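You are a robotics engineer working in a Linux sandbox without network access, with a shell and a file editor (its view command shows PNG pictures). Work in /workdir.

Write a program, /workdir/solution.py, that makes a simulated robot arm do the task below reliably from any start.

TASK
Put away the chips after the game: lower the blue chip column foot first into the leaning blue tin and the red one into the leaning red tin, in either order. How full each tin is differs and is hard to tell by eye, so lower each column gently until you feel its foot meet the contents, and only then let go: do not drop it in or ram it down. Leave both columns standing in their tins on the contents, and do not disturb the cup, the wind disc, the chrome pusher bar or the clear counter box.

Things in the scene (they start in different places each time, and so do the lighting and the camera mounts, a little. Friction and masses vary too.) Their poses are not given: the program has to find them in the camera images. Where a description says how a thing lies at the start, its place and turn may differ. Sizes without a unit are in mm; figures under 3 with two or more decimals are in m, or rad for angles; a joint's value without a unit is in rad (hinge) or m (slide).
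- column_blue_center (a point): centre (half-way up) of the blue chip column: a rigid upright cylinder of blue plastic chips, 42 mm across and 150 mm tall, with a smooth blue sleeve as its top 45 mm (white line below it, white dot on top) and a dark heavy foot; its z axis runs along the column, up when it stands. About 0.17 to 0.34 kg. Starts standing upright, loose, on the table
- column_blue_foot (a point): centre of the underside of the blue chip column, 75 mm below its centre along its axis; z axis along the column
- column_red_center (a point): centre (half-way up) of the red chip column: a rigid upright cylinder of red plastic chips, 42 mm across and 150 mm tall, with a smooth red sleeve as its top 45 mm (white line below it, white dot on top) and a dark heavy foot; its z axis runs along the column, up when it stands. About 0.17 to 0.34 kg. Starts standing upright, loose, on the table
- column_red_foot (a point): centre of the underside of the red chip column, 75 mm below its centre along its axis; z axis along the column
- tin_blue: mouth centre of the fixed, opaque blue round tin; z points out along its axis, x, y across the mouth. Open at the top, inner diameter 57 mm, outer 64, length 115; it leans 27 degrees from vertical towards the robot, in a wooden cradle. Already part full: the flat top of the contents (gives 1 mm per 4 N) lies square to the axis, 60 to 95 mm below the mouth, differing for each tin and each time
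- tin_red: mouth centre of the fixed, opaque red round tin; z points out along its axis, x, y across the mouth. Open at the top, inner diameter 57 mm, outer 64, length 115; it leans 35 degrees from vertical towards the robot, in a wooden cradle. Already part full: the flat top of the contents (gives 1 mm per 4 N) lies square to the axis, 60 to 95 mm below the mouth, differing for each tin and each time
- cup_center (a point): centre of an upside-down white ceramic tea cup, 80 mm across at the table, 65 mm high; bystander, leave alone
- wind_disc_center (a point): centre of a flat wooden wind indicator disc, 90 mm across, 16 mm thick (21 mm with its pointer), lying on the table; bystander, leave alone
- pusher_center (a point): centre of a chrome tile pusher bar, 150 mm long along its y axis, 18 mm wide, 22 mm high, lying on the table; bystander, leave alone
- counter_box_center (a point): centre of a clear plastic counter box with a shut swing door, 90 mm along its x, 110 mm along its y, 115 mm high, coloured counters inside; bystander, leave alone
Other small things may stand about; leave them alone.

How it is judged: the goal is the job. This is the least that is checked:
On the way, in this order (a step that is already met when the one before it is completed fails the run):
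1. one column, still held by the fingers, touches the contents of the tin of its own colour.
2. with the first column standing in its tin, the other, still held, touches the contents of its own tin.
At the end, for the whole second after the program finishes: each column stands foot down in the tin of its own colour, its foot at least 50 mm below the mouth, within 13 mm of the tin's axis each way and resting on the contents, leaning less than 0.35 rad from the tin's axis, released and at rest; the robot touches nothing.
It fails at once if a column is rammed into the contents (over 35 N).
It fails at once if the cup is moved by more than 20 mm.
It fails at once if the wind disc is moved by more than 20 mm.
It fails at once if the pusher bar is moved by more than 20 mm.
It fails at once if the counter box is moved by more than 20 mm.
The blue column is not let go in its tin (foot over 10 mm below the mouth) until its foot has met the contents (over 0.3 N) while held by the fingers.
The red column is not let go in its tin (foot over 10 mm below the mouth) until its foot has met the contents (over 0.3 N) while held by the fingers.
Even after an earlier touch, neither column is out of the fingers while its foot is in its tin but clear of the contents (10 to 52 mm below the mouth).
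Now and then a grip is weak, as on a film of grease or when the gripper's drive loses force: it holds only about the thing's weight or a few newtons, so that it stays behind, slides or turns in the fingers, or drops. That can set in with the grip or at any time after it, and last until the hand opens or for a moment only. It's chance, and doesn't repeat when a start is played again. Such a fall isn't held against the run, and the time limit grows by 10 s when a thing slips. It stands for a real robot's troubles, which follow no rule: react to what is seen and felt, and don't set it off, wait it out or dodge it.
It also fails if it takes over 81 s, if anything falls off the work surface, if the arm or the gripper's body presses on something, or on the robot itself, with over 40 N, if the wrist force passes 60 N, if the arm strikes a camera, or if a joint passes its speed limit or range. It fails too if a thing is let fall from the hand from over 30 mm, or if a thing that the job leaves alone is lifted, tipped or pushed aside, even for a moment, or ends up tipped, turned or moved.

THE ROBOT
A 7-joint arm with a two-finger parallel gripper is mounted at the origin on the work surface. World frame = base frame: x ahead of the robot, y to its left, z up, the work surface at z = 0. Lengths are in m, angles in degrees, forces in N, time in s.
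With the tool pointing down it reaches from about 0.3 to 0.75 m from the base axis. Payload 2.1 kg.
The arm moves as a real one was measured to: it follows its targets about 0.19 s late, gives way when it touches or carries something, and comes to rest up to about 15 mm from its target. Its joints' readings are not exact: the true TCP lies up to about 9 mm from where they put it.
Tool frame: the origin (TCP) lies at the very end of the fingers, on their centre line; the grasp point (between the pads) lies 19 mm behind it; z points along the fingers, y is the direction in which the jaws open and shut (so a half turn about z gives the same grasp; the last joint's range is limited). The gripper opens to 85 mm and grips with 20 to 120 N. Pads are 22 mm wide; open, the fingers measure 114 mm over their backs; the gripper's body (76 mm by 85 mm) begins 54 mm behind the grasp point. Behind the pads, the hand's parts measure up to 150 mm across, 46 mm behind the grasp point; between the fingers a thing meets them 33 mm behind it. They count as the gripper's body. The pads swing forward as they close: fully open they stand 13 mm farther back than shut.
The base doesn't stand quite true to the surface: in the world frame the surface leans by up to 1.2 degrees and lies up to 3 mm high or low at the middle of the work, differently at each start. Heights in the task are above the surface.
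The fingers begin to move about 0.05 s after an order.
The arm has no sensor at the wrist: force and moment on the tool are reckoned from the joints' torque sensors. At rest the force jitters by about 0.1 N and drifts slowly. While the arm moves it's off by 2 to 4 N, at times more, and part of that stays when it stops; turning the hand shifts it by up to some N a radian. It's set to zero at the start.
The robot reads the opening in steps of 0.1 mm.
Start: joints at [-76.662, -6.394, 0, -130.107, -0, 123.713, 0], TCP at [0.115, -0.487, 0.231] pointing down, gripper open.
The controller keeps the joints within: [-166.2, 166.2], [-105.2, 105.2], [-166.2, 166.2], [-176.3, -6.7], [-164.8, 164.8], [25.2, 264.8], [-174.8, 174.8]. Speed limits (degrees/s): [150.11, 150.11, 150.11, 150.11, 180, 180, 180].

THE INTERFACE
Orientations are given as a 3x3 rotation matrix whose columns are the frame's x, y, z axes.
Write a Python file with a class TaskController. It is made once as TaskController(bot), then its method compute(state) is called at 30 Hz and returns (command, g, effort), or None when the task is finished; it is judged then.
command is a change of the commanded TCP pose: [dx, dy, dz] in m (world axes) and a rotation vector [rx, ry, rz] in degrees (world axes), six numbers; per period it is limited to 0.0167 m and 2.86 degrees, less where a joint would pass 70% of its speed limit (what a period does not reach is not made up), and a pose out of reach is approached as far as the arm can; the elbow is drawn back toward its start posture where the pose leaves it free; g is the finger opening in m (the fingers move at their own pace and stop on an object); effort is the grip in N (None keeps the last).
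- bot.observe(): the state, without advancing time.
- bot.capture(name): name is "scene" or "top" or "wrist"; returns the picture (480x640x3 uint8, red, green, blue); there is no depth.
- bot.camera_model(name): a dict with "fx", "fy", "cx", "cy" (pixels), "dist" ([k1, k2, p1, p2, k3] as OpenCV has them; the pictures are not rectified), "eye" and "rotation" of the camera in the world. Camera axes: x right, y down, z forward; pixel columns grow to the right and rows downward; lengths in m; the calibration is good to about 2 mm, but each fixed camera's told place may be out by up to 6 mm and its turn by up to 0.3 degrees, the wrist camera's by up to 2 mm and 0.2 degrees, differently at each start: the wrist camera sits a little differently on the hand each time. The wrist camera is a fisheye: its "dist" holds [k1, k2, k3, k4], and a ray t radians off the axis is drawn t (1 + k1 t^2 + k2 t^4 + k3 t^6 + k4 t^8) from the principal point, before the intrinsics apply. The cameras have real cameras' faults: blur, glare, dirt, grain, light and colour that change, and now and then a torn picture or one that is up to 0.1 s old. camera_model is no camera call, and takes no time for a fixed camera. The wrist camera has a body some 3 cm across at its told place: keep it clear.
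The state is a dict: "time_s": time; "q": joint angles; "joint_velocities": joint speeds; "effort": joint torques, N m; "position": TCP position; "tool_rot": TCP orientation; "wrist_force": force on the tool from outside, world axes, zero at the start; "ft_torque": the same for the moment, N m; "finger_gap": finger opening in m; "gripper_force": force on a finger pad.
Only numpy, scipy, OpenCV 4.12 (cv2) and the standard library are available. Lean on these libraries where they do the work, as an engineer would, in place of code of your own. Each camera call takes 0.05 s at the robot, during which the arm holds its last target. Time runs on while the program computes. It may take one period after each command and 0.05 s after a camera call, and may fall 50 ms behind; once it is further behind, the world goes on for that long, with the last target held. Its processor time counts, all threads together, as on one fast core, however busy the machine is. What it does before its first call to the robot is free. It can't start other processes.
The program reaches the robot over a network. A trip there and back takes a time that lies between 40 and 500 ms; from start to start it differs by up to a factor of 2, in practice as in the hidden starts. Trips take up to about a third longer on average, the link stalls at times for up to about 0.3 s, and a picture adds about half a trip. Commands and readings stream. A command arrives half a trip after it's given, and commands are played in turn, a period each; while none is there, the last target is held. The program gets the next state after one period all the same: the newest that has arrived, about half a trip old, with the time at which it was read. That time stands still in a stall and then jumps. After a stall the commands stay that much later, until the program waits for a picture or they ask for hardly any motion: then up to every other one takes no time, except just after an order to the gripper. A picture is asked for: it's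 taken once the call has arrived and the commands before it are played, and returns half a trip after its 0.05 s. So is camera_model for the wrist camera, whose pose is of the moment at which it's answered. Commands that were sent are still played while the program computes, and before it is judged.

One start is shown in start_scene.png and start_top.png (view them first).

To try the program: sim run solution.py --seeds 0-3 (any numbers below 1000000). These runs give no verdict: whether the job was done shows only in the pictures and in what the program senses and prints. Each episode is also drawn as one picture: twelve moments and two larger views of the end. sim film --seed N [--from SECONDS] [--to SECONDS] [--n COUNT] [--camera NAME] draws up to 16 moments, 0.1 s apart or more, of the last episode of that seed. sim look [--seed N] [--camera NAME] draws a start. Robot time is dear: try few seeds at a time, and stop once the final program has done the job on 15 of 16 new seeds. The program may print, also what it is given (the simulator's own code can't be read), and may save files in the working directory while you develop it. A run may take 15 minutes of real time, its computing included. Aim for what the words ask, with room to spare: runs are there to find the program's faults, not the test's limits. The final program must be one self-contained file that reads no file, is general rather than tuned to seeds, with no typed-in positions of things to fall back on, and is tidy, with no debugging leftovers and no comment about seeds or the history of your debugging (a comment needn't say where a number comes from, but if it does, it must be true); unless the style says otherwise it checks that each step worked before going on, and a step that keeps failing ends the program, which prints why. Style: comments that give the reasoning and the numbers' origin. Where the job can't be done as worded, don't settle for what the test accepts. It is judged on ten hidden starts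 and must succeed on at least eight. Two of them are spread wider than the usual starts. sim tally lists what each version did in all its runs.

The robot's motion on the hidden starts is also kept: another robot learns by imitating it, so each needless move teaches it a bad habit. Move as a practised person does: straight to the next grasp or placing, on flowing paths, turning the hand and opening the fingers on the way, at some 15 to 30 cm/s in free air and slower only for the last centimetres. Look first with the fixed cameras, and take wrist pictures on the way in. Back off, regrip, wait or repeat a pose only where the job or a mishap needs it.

View /workdir/start_scene.png

View /workdir/start_top.png

```bash
cd /workdir; ls -la; sim --help; sim run --help; sim look --help; sim film --help; nproc; python3 -V
```

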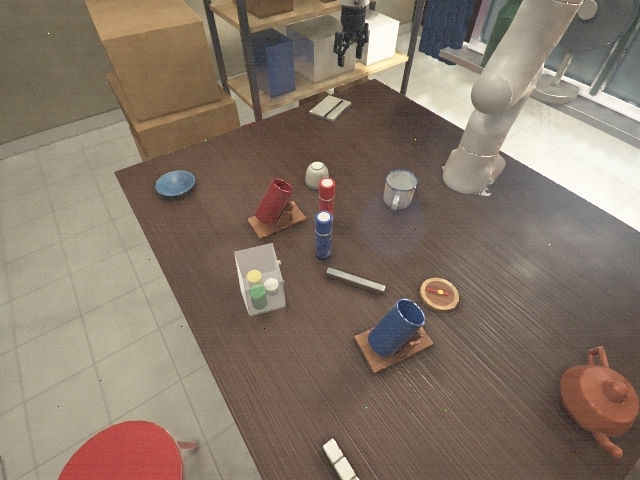

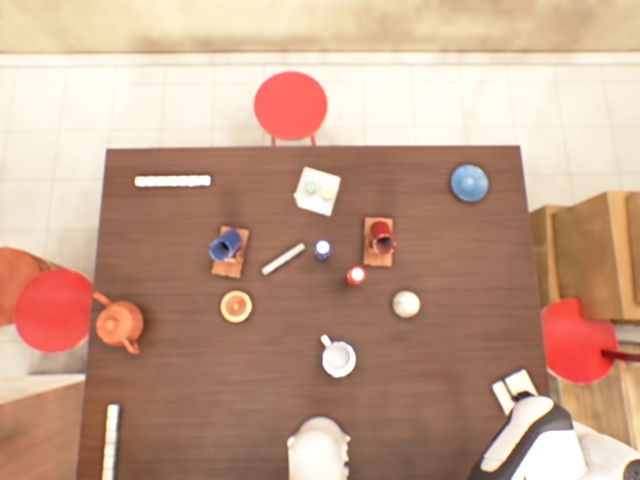

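```text
total 768
drwxr-xr-x  3 agent agent   4096 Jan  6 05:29 .
drwxr-xr-x 23 root  root    4096 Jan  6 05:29 ..
drwxr-xr-x  2 agent agent   4096 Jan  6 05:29 pics
-rw-r--r--  1 agent agent 498805 Jan  1  1970 start_scene.png
-rw-r--r--  1 agent agent 271917 Jan  1  1970 start_top.png
usage: sim [-h] {run,look,film,tally} ...

positional arguments:
  {run,look,film,tally}

options:
  -h, --help            show this help message and exit
usage: sim run [-h] [--seeds SEEDS] [--film] program

positional arguments:
  program

options:
  -h, --help     show this help message and exit
  --seeds SEEDS
  --film
usage: sim look [-h] [--seed SEED] [--camera CAMERA]

options:
  -h, --help       show this help message and exit
  --seed SEED
  --camera CAMERA
usage: sim film [-h] [--seed SEED] [--from START] [--to STOP] [--n N]
                [--camera CAMERA]

options:
  -h, --help       show this help message and exit
  --seed SEED
  --from START
  --to STOP
  --n N
  --camera CAMERA
4
Python 3.13.15
```

```bash
cd /workdir; mkdir -p d; cat > probe.py <<'E'
import numpy as np, cv2, pickle, time, os
class TaskController:
    def __init__(s,bot):
        s.bot=bot; 
        out={}
        out['st']=bot.observe()
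        for n in ('scene','top','wrist'):
            out[n+'_m']=bot.camera_model(n)
            out[n]=bot.capture(n)
            print(n,out[n+'_m'],bot.observe()['time_s'])
        print(out['st'])
        k=len(os.listdir('/workdir/d'))
        pickle.dump(out,open('/workdir/d/s%d_%d.pkl'%(k,time.time_ns()%1000),'wb'))
    def compute(s,st): return None
E
time sim run probe.py --seeds 0-1; ls d pics; sim look --seed 0 --camera wrist
```

```text
seed 0: ran (1.83 s)
  peaks (forces smoothed over 0.04 s; joint_speed as a share of its limit): {'wrist_N': 0.06, 'joint_speed': 0.0}
  printed:
    scene {'fx': 339.25, 'fy': 338.33, 'cx': 316.53, 'cy': 232.51, 'dist': array([ 0.057, -0.05 ,  0.   ,  0.   ,  0.   ]), 'eye': array([0.85454312, 0.4082466 , 0.7647571 ]), 'rotation': array([[-0.81894714,  0.45181705, -0.35381766],
           [ 0.57368093,  0.66034182, -0.48460176],
           [ 0.01468926, -0.59984167, -0.79998387]])} 0.1167
    top {'fx': 390.05, 'fy': 389.66, 'cx': 321.43, 'cy': 240.47, 'dist': array([-5.334e-02,  6.130e-02,  9.000e-05,  2.300e-04, -2.032e-02]), 'eye': array([ 0.35019487, -0.02185373,  1.22339618]), 'rotation': array([[-0.00728867, -0.98079025,  0.19492912],
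           [-0.9999294 ,  0.00897802,  0.00778435],
           [-0.00938489, -0.19485862, -0.98078644]])} 0.2417
    wrist {'fx': 419.3, 'fy': 419.0, 'cx': 319.5, 'cy': 239.5, 'dist': array([-0.012,  0.   ,  0.   ,  0.   ]), 'eye': array([ 0.10526485, -0.40552104,  0.37373329]), 'rotation': array([[ 9.73171604e-01,  2.18584453e-01,  7.18182921e-02],
           [ 2.30080456e-01, -9.24705134e-01, -3.03287649e-01],
           [ 1.16778684e-04,  3.11674913e-01, -9.50188789e-01]])} 0.5
    {'time_s': 0.0, 'q': array([-7.66628188e+01, -6.35179927e+00,  2.04019848e-03, -1.30237075e+02,
           -4.82442134e-06,  1.23700480e+02,  2.00597559e-03]), 'joint_velocities': array([-0.0981312 , -0.04597732, -0.07513204, -0.0016774 ,  0.04762342,
            0.14454809,  0.00022577]), 'effort': array([ -0.06324718, -26.70005872,  -0.17477627,  23.31370942,
             0.66616676,   2.50773712,   0.04677298]), 'position': array([ 0.11510475, -0.48544512,  0.22990066]), 'tool_rot': array([[ 2.30680420e-01, -9.73029282e-01, -7.48023940e-04],
           [-9.73024225e-01, -2.30681632e-01,  3.13734108e-03],
           [-3.22528013e-03,  4.12225608e-06, -9.99994799e-01]]), 'wrist_force': array([0., 0., 0.]), 'ft_torque': array([-0.0014829 , -0.0009592 , -0.00223052]), 'gripper_force': 0.0, 'finger_gap': 0.085428}
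seed 1: ran (1.69 s)
  peaks (forces smoothed over 0.04 s; joint_speed as a share of its limit): {'wrist_N': 0.05, 'joint_speed': 0.0}
  printed:
    scene {'fx': 339.25, 'fy': 338.33, 'cx': 316.53, 'cy': 232.51, 'dist': array([ 0.057, -0.05 ,  0.   ,  0.   ,  0.   ]), 'eye': array([0.86892062, 0.3961042 , 0.71371542]), 'rotation': array([[-0.79362777,  0.4704486 , -0.3857889 ],
           [ 0.60814768,  0.63180598, -0.4806013 ],
           [ 0.01764553, -0.61603516, -0.787521  ]])} 0.1
    top {'fx': 390.05, 'fy': 389.66, 'cx': 321.43, 'cy': 240.47, 'dist': array([-5.334e-02,  6.130e-02,  9.000e-05,  2.300e-04, -2.032e-02]), 'eye': array([0.3528708 , 0.00370165, 1.24542974]), 'rotation': array([[-4.14878153e-02, -9.81480370e-01,  1.87016159e-01],
           [-9.99110933e-01,  4.21566545e-02, -4.01039939e-04],
           [-7.49036277e-03, -1.86866527e-01, -9.82356756e-01]])} 0.2167
    wrist {'fx': 419.3, 'fy': 419.0, 'cx': 319.5, 'cy': 239.5, 'dist': array([-0.012,  0.   ,  0.   ,  0.   ]), 'eye': array([ 0.10526499, -0.40551348,  0.3737372 ]), 'rotation': array([[ 9.73171691e-01,  2.18584264e-01,  7.18176857e-02],
           [ 2.30080087e-01, -9.24706193e-01, -3.03284701e-01],
           [ 1.16995643e-04,  3.11671905e-01, -9.50189776e-01]])} 0.375
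    {'time_s': 0.0, 'q': array([-7.66615255e+01, -6.35195631e+00,  2.42530042e-04, -1.30239480e+02,
            3.54234789e-04,  1.23703479e+02, -5.42334184e-04]), 'joint_velocities': array([-0.08402466, -0.00112704,  0.09680098,  0.07334577,  0.04930596,
            0.07823609,  0.06736153]), 'effort': array([  0.43960926, -26.89999262,   0.38131656,  23.24844969,
             0.67480034,   2.49282063,   0.04661273]), 'position': array([ 0.11510137, -0.48544292,  0.22988762]), 'tool_rot': array([[ 2.30711955e-01, -9.73021814e-01, -7.36524141e-04],
           [-9.73016791e-01, -2.30713131e-01,  3.12660347e-03],
           [-3.21217917e-03, -4.69444459e-06, -9.99994841e-01]]), 'wrist_force': array([0., 0., 0.]), 'ft_torque': array([ 0.0022011 , -0.00503602,  0.00148996]), 'gripper_force': 0.0, 'finger_gap': 0.085428}
2 run
d:
s0_205.pkl
s1_984.pkl

pics:
picture: /workdir/pics/look_1.png

real	0m4.831s
user	0m0.029s
sys	0m0.004s
```

```bash
cd /workdir; sed -i 's/^            print(n.*//; s/^        print(out.*//' probe.py; sim run probe.py --seeds 2-23 | grep -c ran; ls d pics; cat > mont.py <<'E'
import pickle,glob,cv2,numpy as np,os
fs=sorted(glob.glob('d/s*.pkl'),key=os.path.getmtime)
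D=[pickle.load(open(f,'rb')) for f in fs]
for n in ('scene','top','wrist'):
  for k in range(0,len(D),6):
    ims=[d[n][:,:,::-1] for d in D[k:k+6]]
    cv2.imwrite(f'pics/m_{n}{k//6}.png',np.vstack([np.hstack(ims[:3]),np.hstack(ims[3:])]))
for d in D: print(d['scene_m']['eye'].round(2),d['top_m']['eye'].round(2))
E
python3 mont.py
```

```text
22
d:
s0_205.pkl
s10_499.pkl
s11_444.pkl
s12_722.pkl
s13_337.pkl
s14_169.pkl
s15_426.pkl
s16_264.pkl
s17_519.pkl
s18_691.pkl
s19_16.pkl
s1_984.pkl
s20_891.pkl
s21_121.pkl
s22_861.pkl
s23_788.pkl
s2_27.pkl
s3_425.pkl
s4_496.pkl
s5_996.pkl
s6_58.pkl
s7_876.pkl
s8_177.pkl
s9_85.pkl

pics:
look_1.png
[0.87 0.4  0.71] [0.35 0.   1.25]
[0.85 0.41 0.76] [ 0.35 -0.02  1.22]
[0.86 0.4  0.75] [ 0.33 -0.    1.24]
[0.86 0.39 0.75] [ 0.34 -0.01  1.23]
[0.87 0.41 0.75] [0.34 0.   1.25]
[0.88 0.44 0.74] [ 0.35 -0.01  1.25]
[0.84 0.39 0.73] [ 0.32 -0.03  1.22]
[0.87 0.41 0.75] [ 0.39 -0.02  1.24]
[0.87 0.43 0.72] [0.36 0.01 1.25]
[0.89 0.42 0.72] [0.37 0.01 1.24]
[0.84 0.44 0.74] [0.33 0.   1.25]
[0.85 0.43 0.75] [0.34 0.02 1.23]
[0.87 0.42 0.74] [ 0.39 -0.02  1.26]
[0.89 0.41 0.75] [ 0.38 -0.01  1.25]
[0.87 0.41 0.74] [0.35 0.01 1.24]
[0.85 0.38 0.73] [ 0.34 -0.01  1.24]
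[0.88 0.42 0.73] [ 0.35 -0.01  1.25]
[0.86 0.39 0.75] [ 0.36 -0.01  1.23]
[0.85 0.42 0.73] [ 0.33 -0.02  1.24]
[0.87 0.4  0.74] [ 0.35 -0.02  1.24]
[0.87 0.4  0.75] [0.39 0.03 1.24]
[0.86 0.41 0.76] [0.35 0.03 1.25]
[0.87 0.44 0.74] [ 0.35 -0.    1.22]
[0.86 0.43 0.73] [0.35 0.02 1.26]
```

View /workdir/pics/m_scene0.png

View /workdir/pics/m_top0.png

View /workdir/pics/m_scene1.png

View /workdir/pics/m_top1.png

View /workdir/pics/look_1.png

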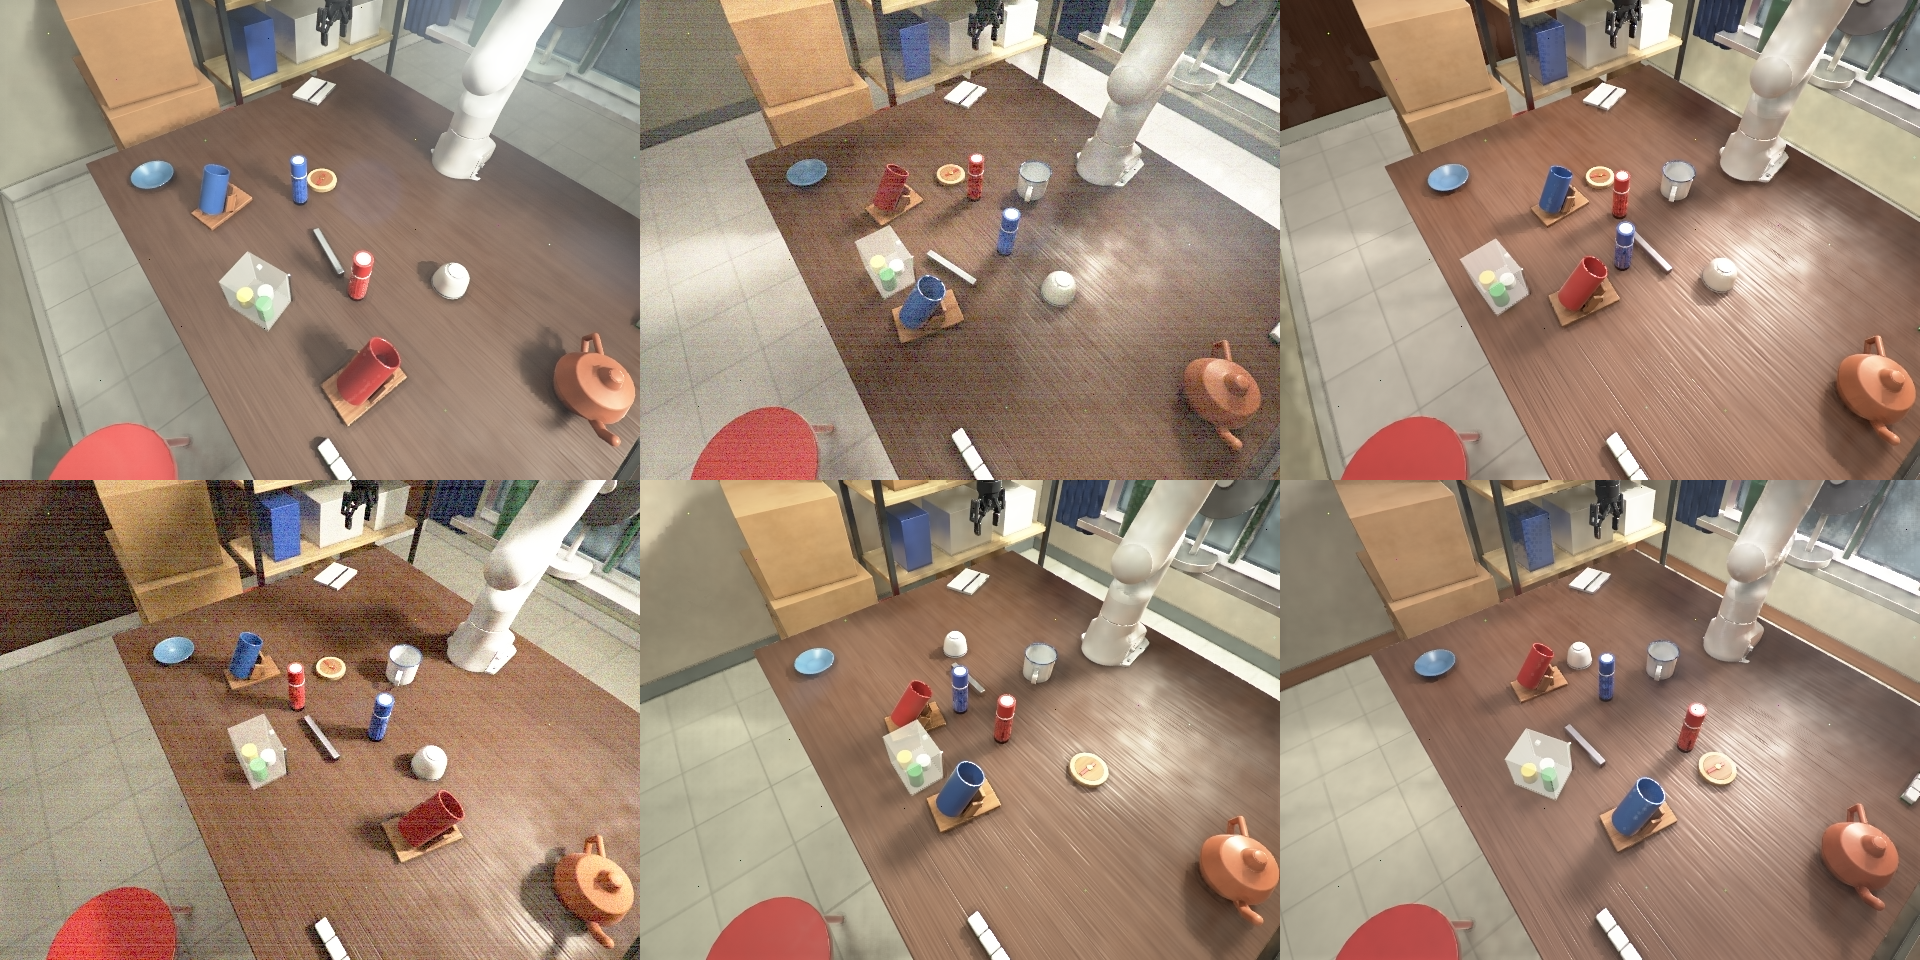

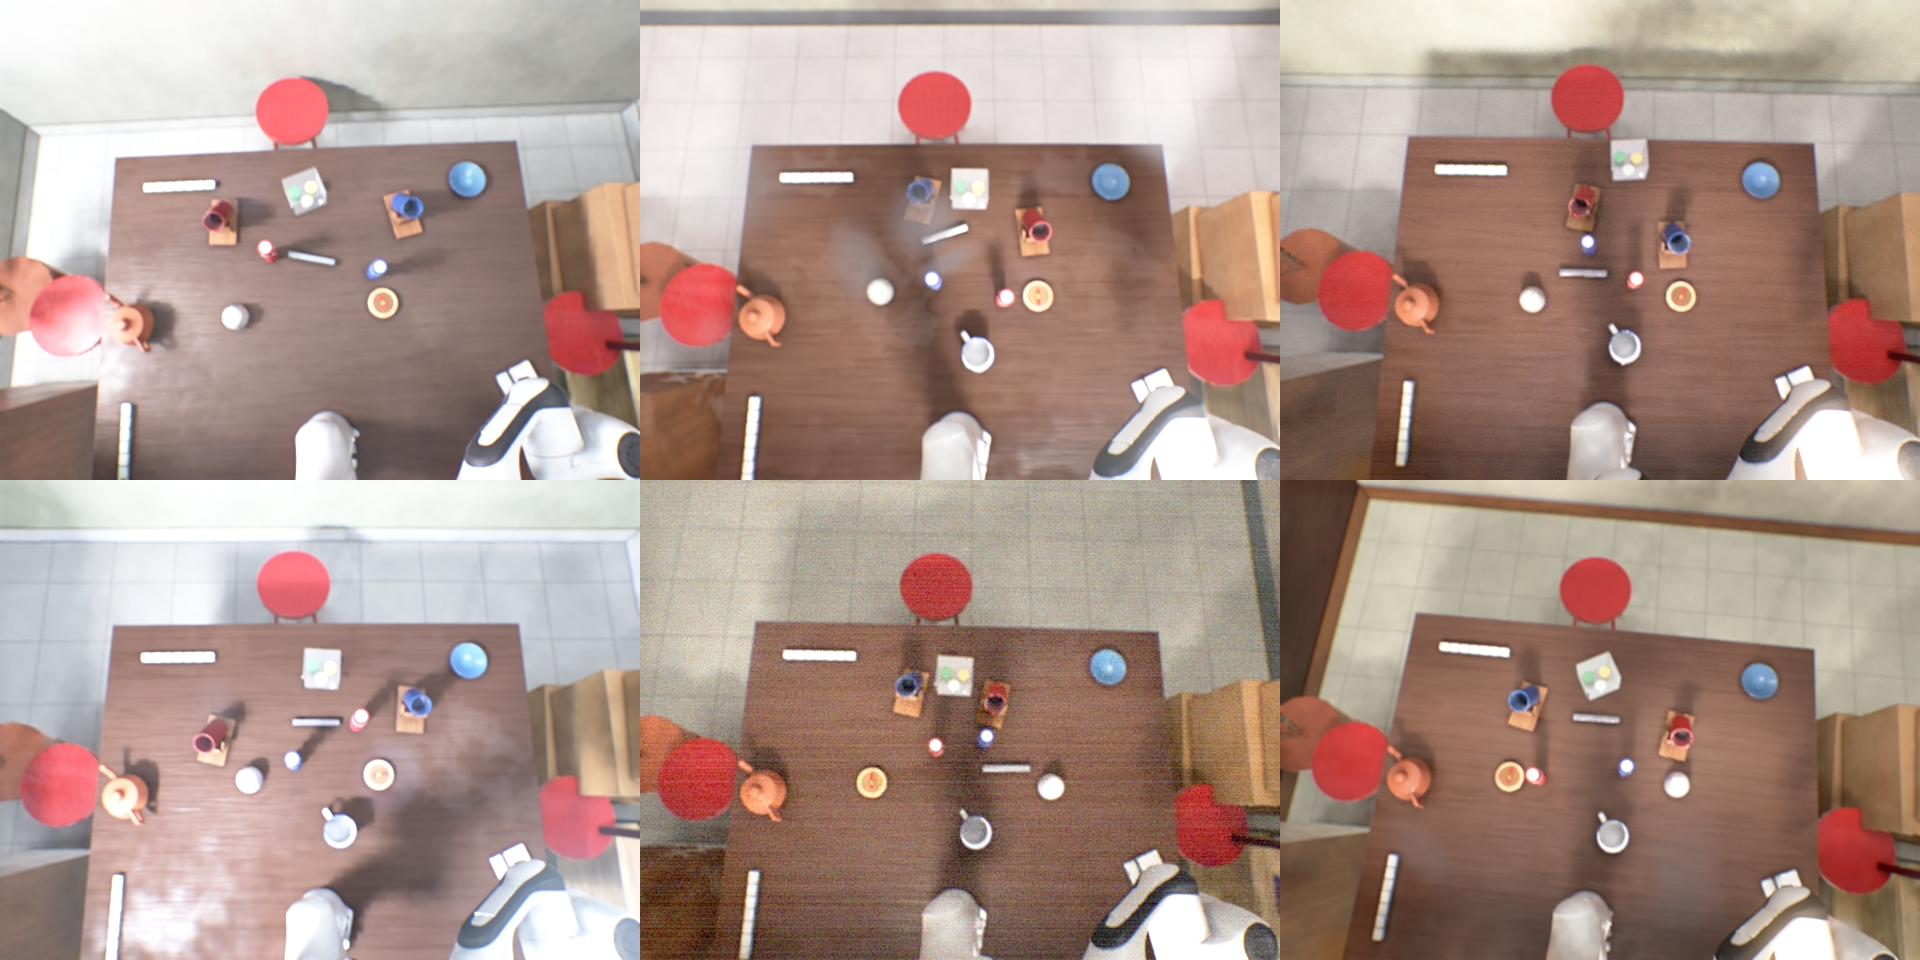

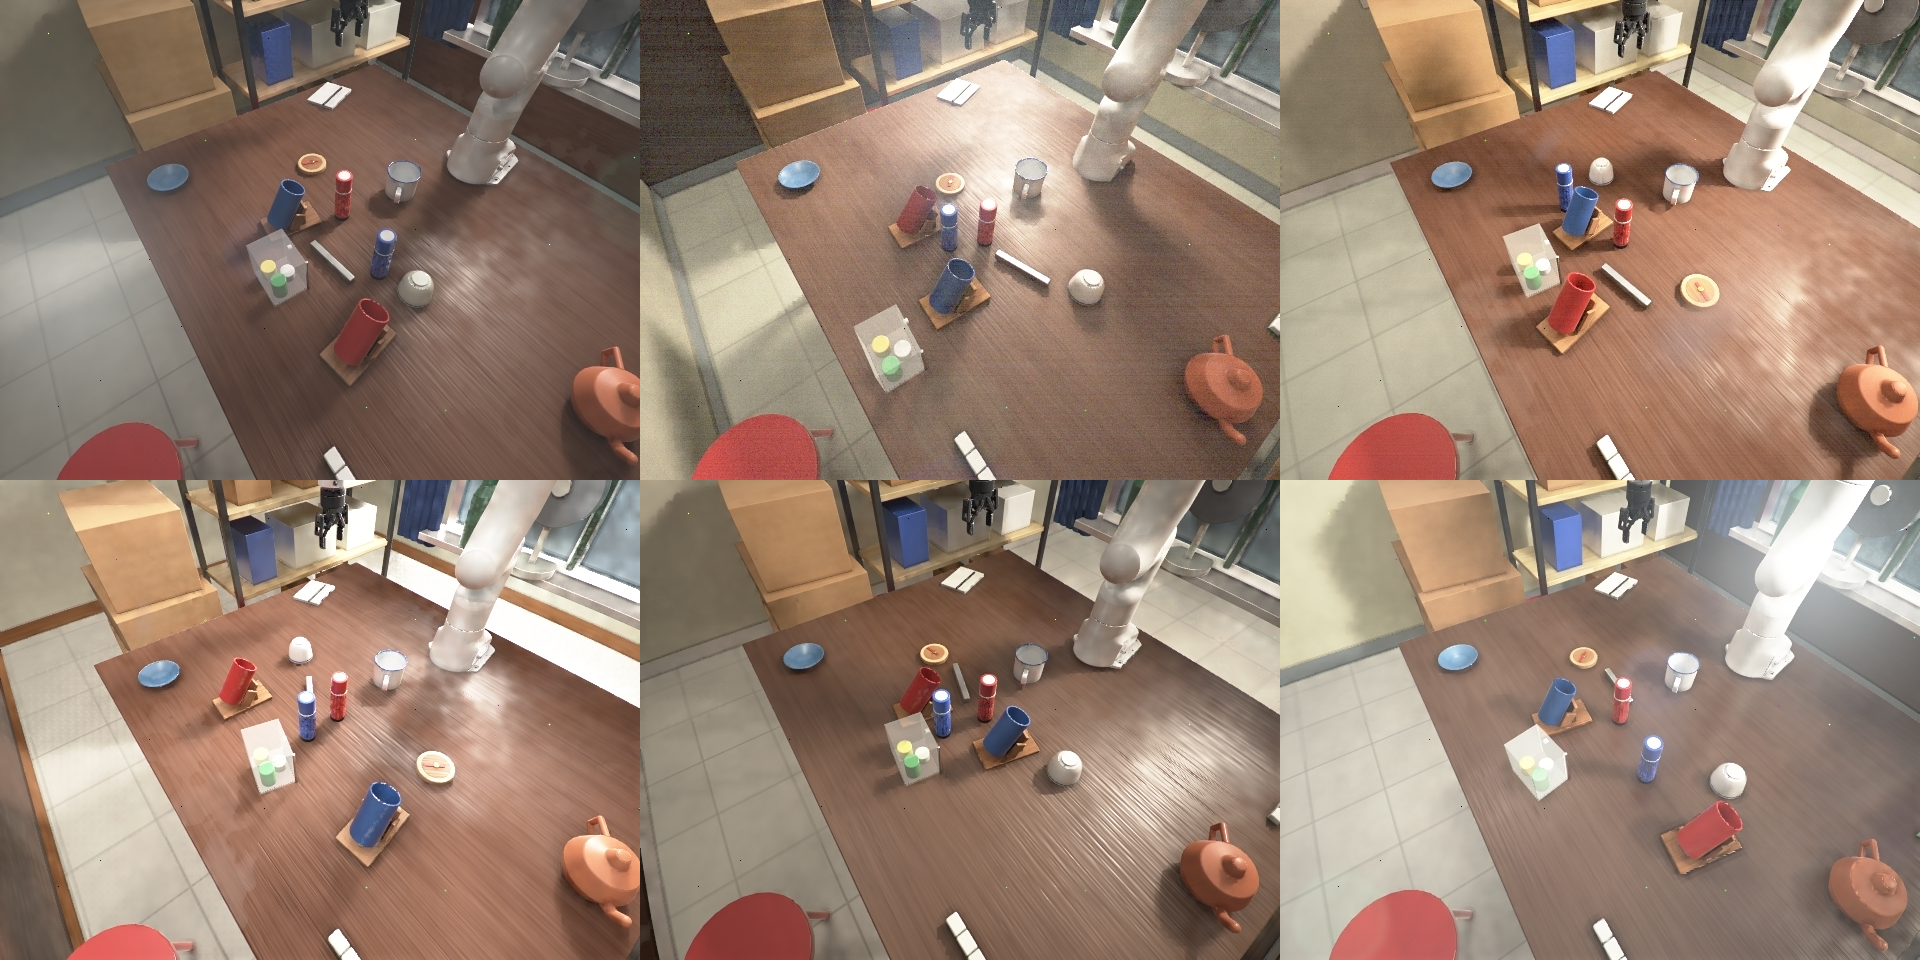

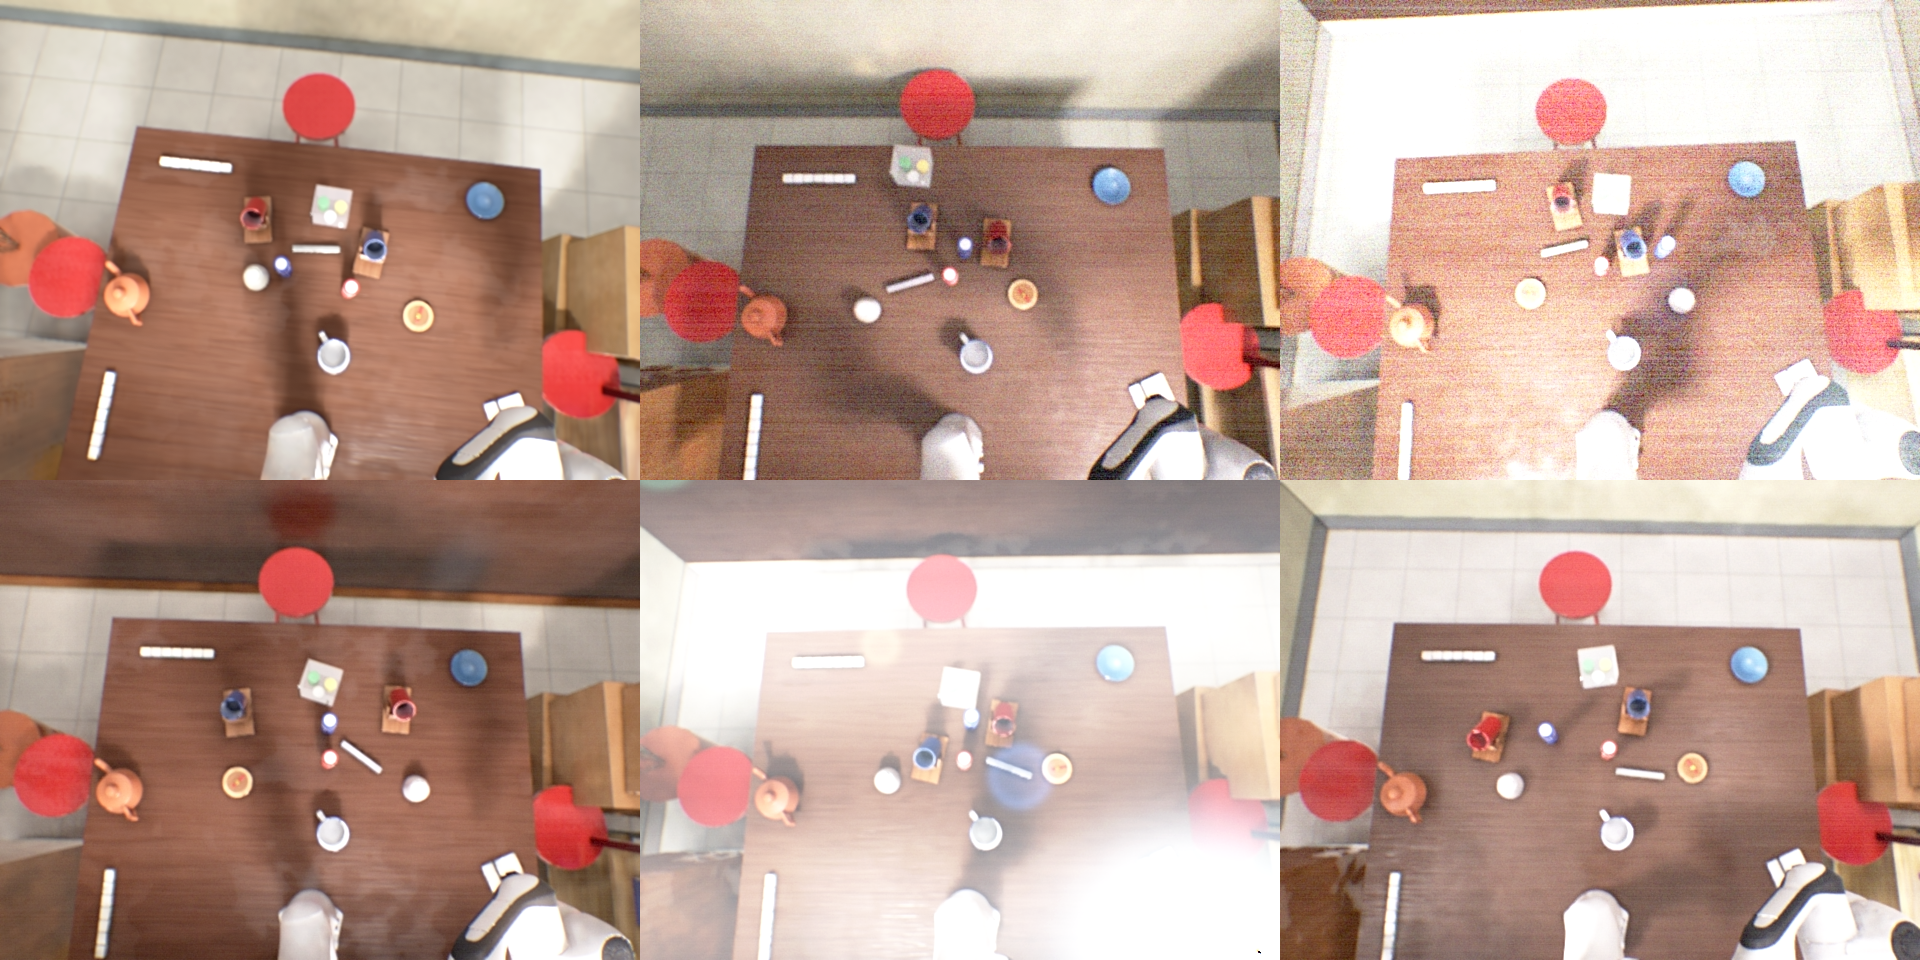

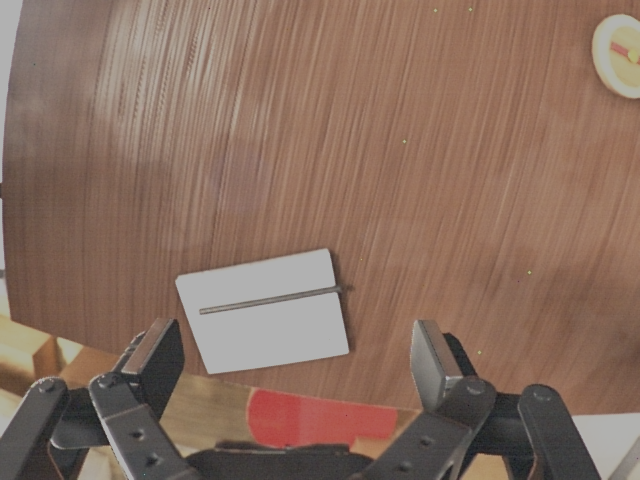

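```bash
cd /workdir; cat > z.py <<'E'
import pickle,glob,cv2,numpy as np,os
fs=sorted(glob.glob('d/s*.pkl'),key=os.path.getmtime)
D=[pickle.load(open(f,'rb')) for f in fs]
cv2.imwrite('pics/z.png',np.hstack([cv2.resize(D[k]['scene'][140:420,170:420,::-1],None,fx=3.6,fy=3.6,interpolation=cv2.INTER_CUBIC) for k in (0,10)]))
for n,sl in (('scene',np.s_[130:430,140:460]),('top',np.s_[130:350,160:480])):
  ims=[d[n][sl][:,:,::-1] for d in D[12:]]
  cv2.imwrite(f'pics/z_{n}.png',np.vstack([np.hstack(ims[:6]),np.hstack(ims[6:])]))
cv2.imwrite('pics/z2.png',np.vstack([cv2.imread('pics/z_scene.png'),cv2.imread('pics/z_top.png')]))
E
python3 z.py
```

View /workdir/pics/z.png

View /workdir/pics/z2.png

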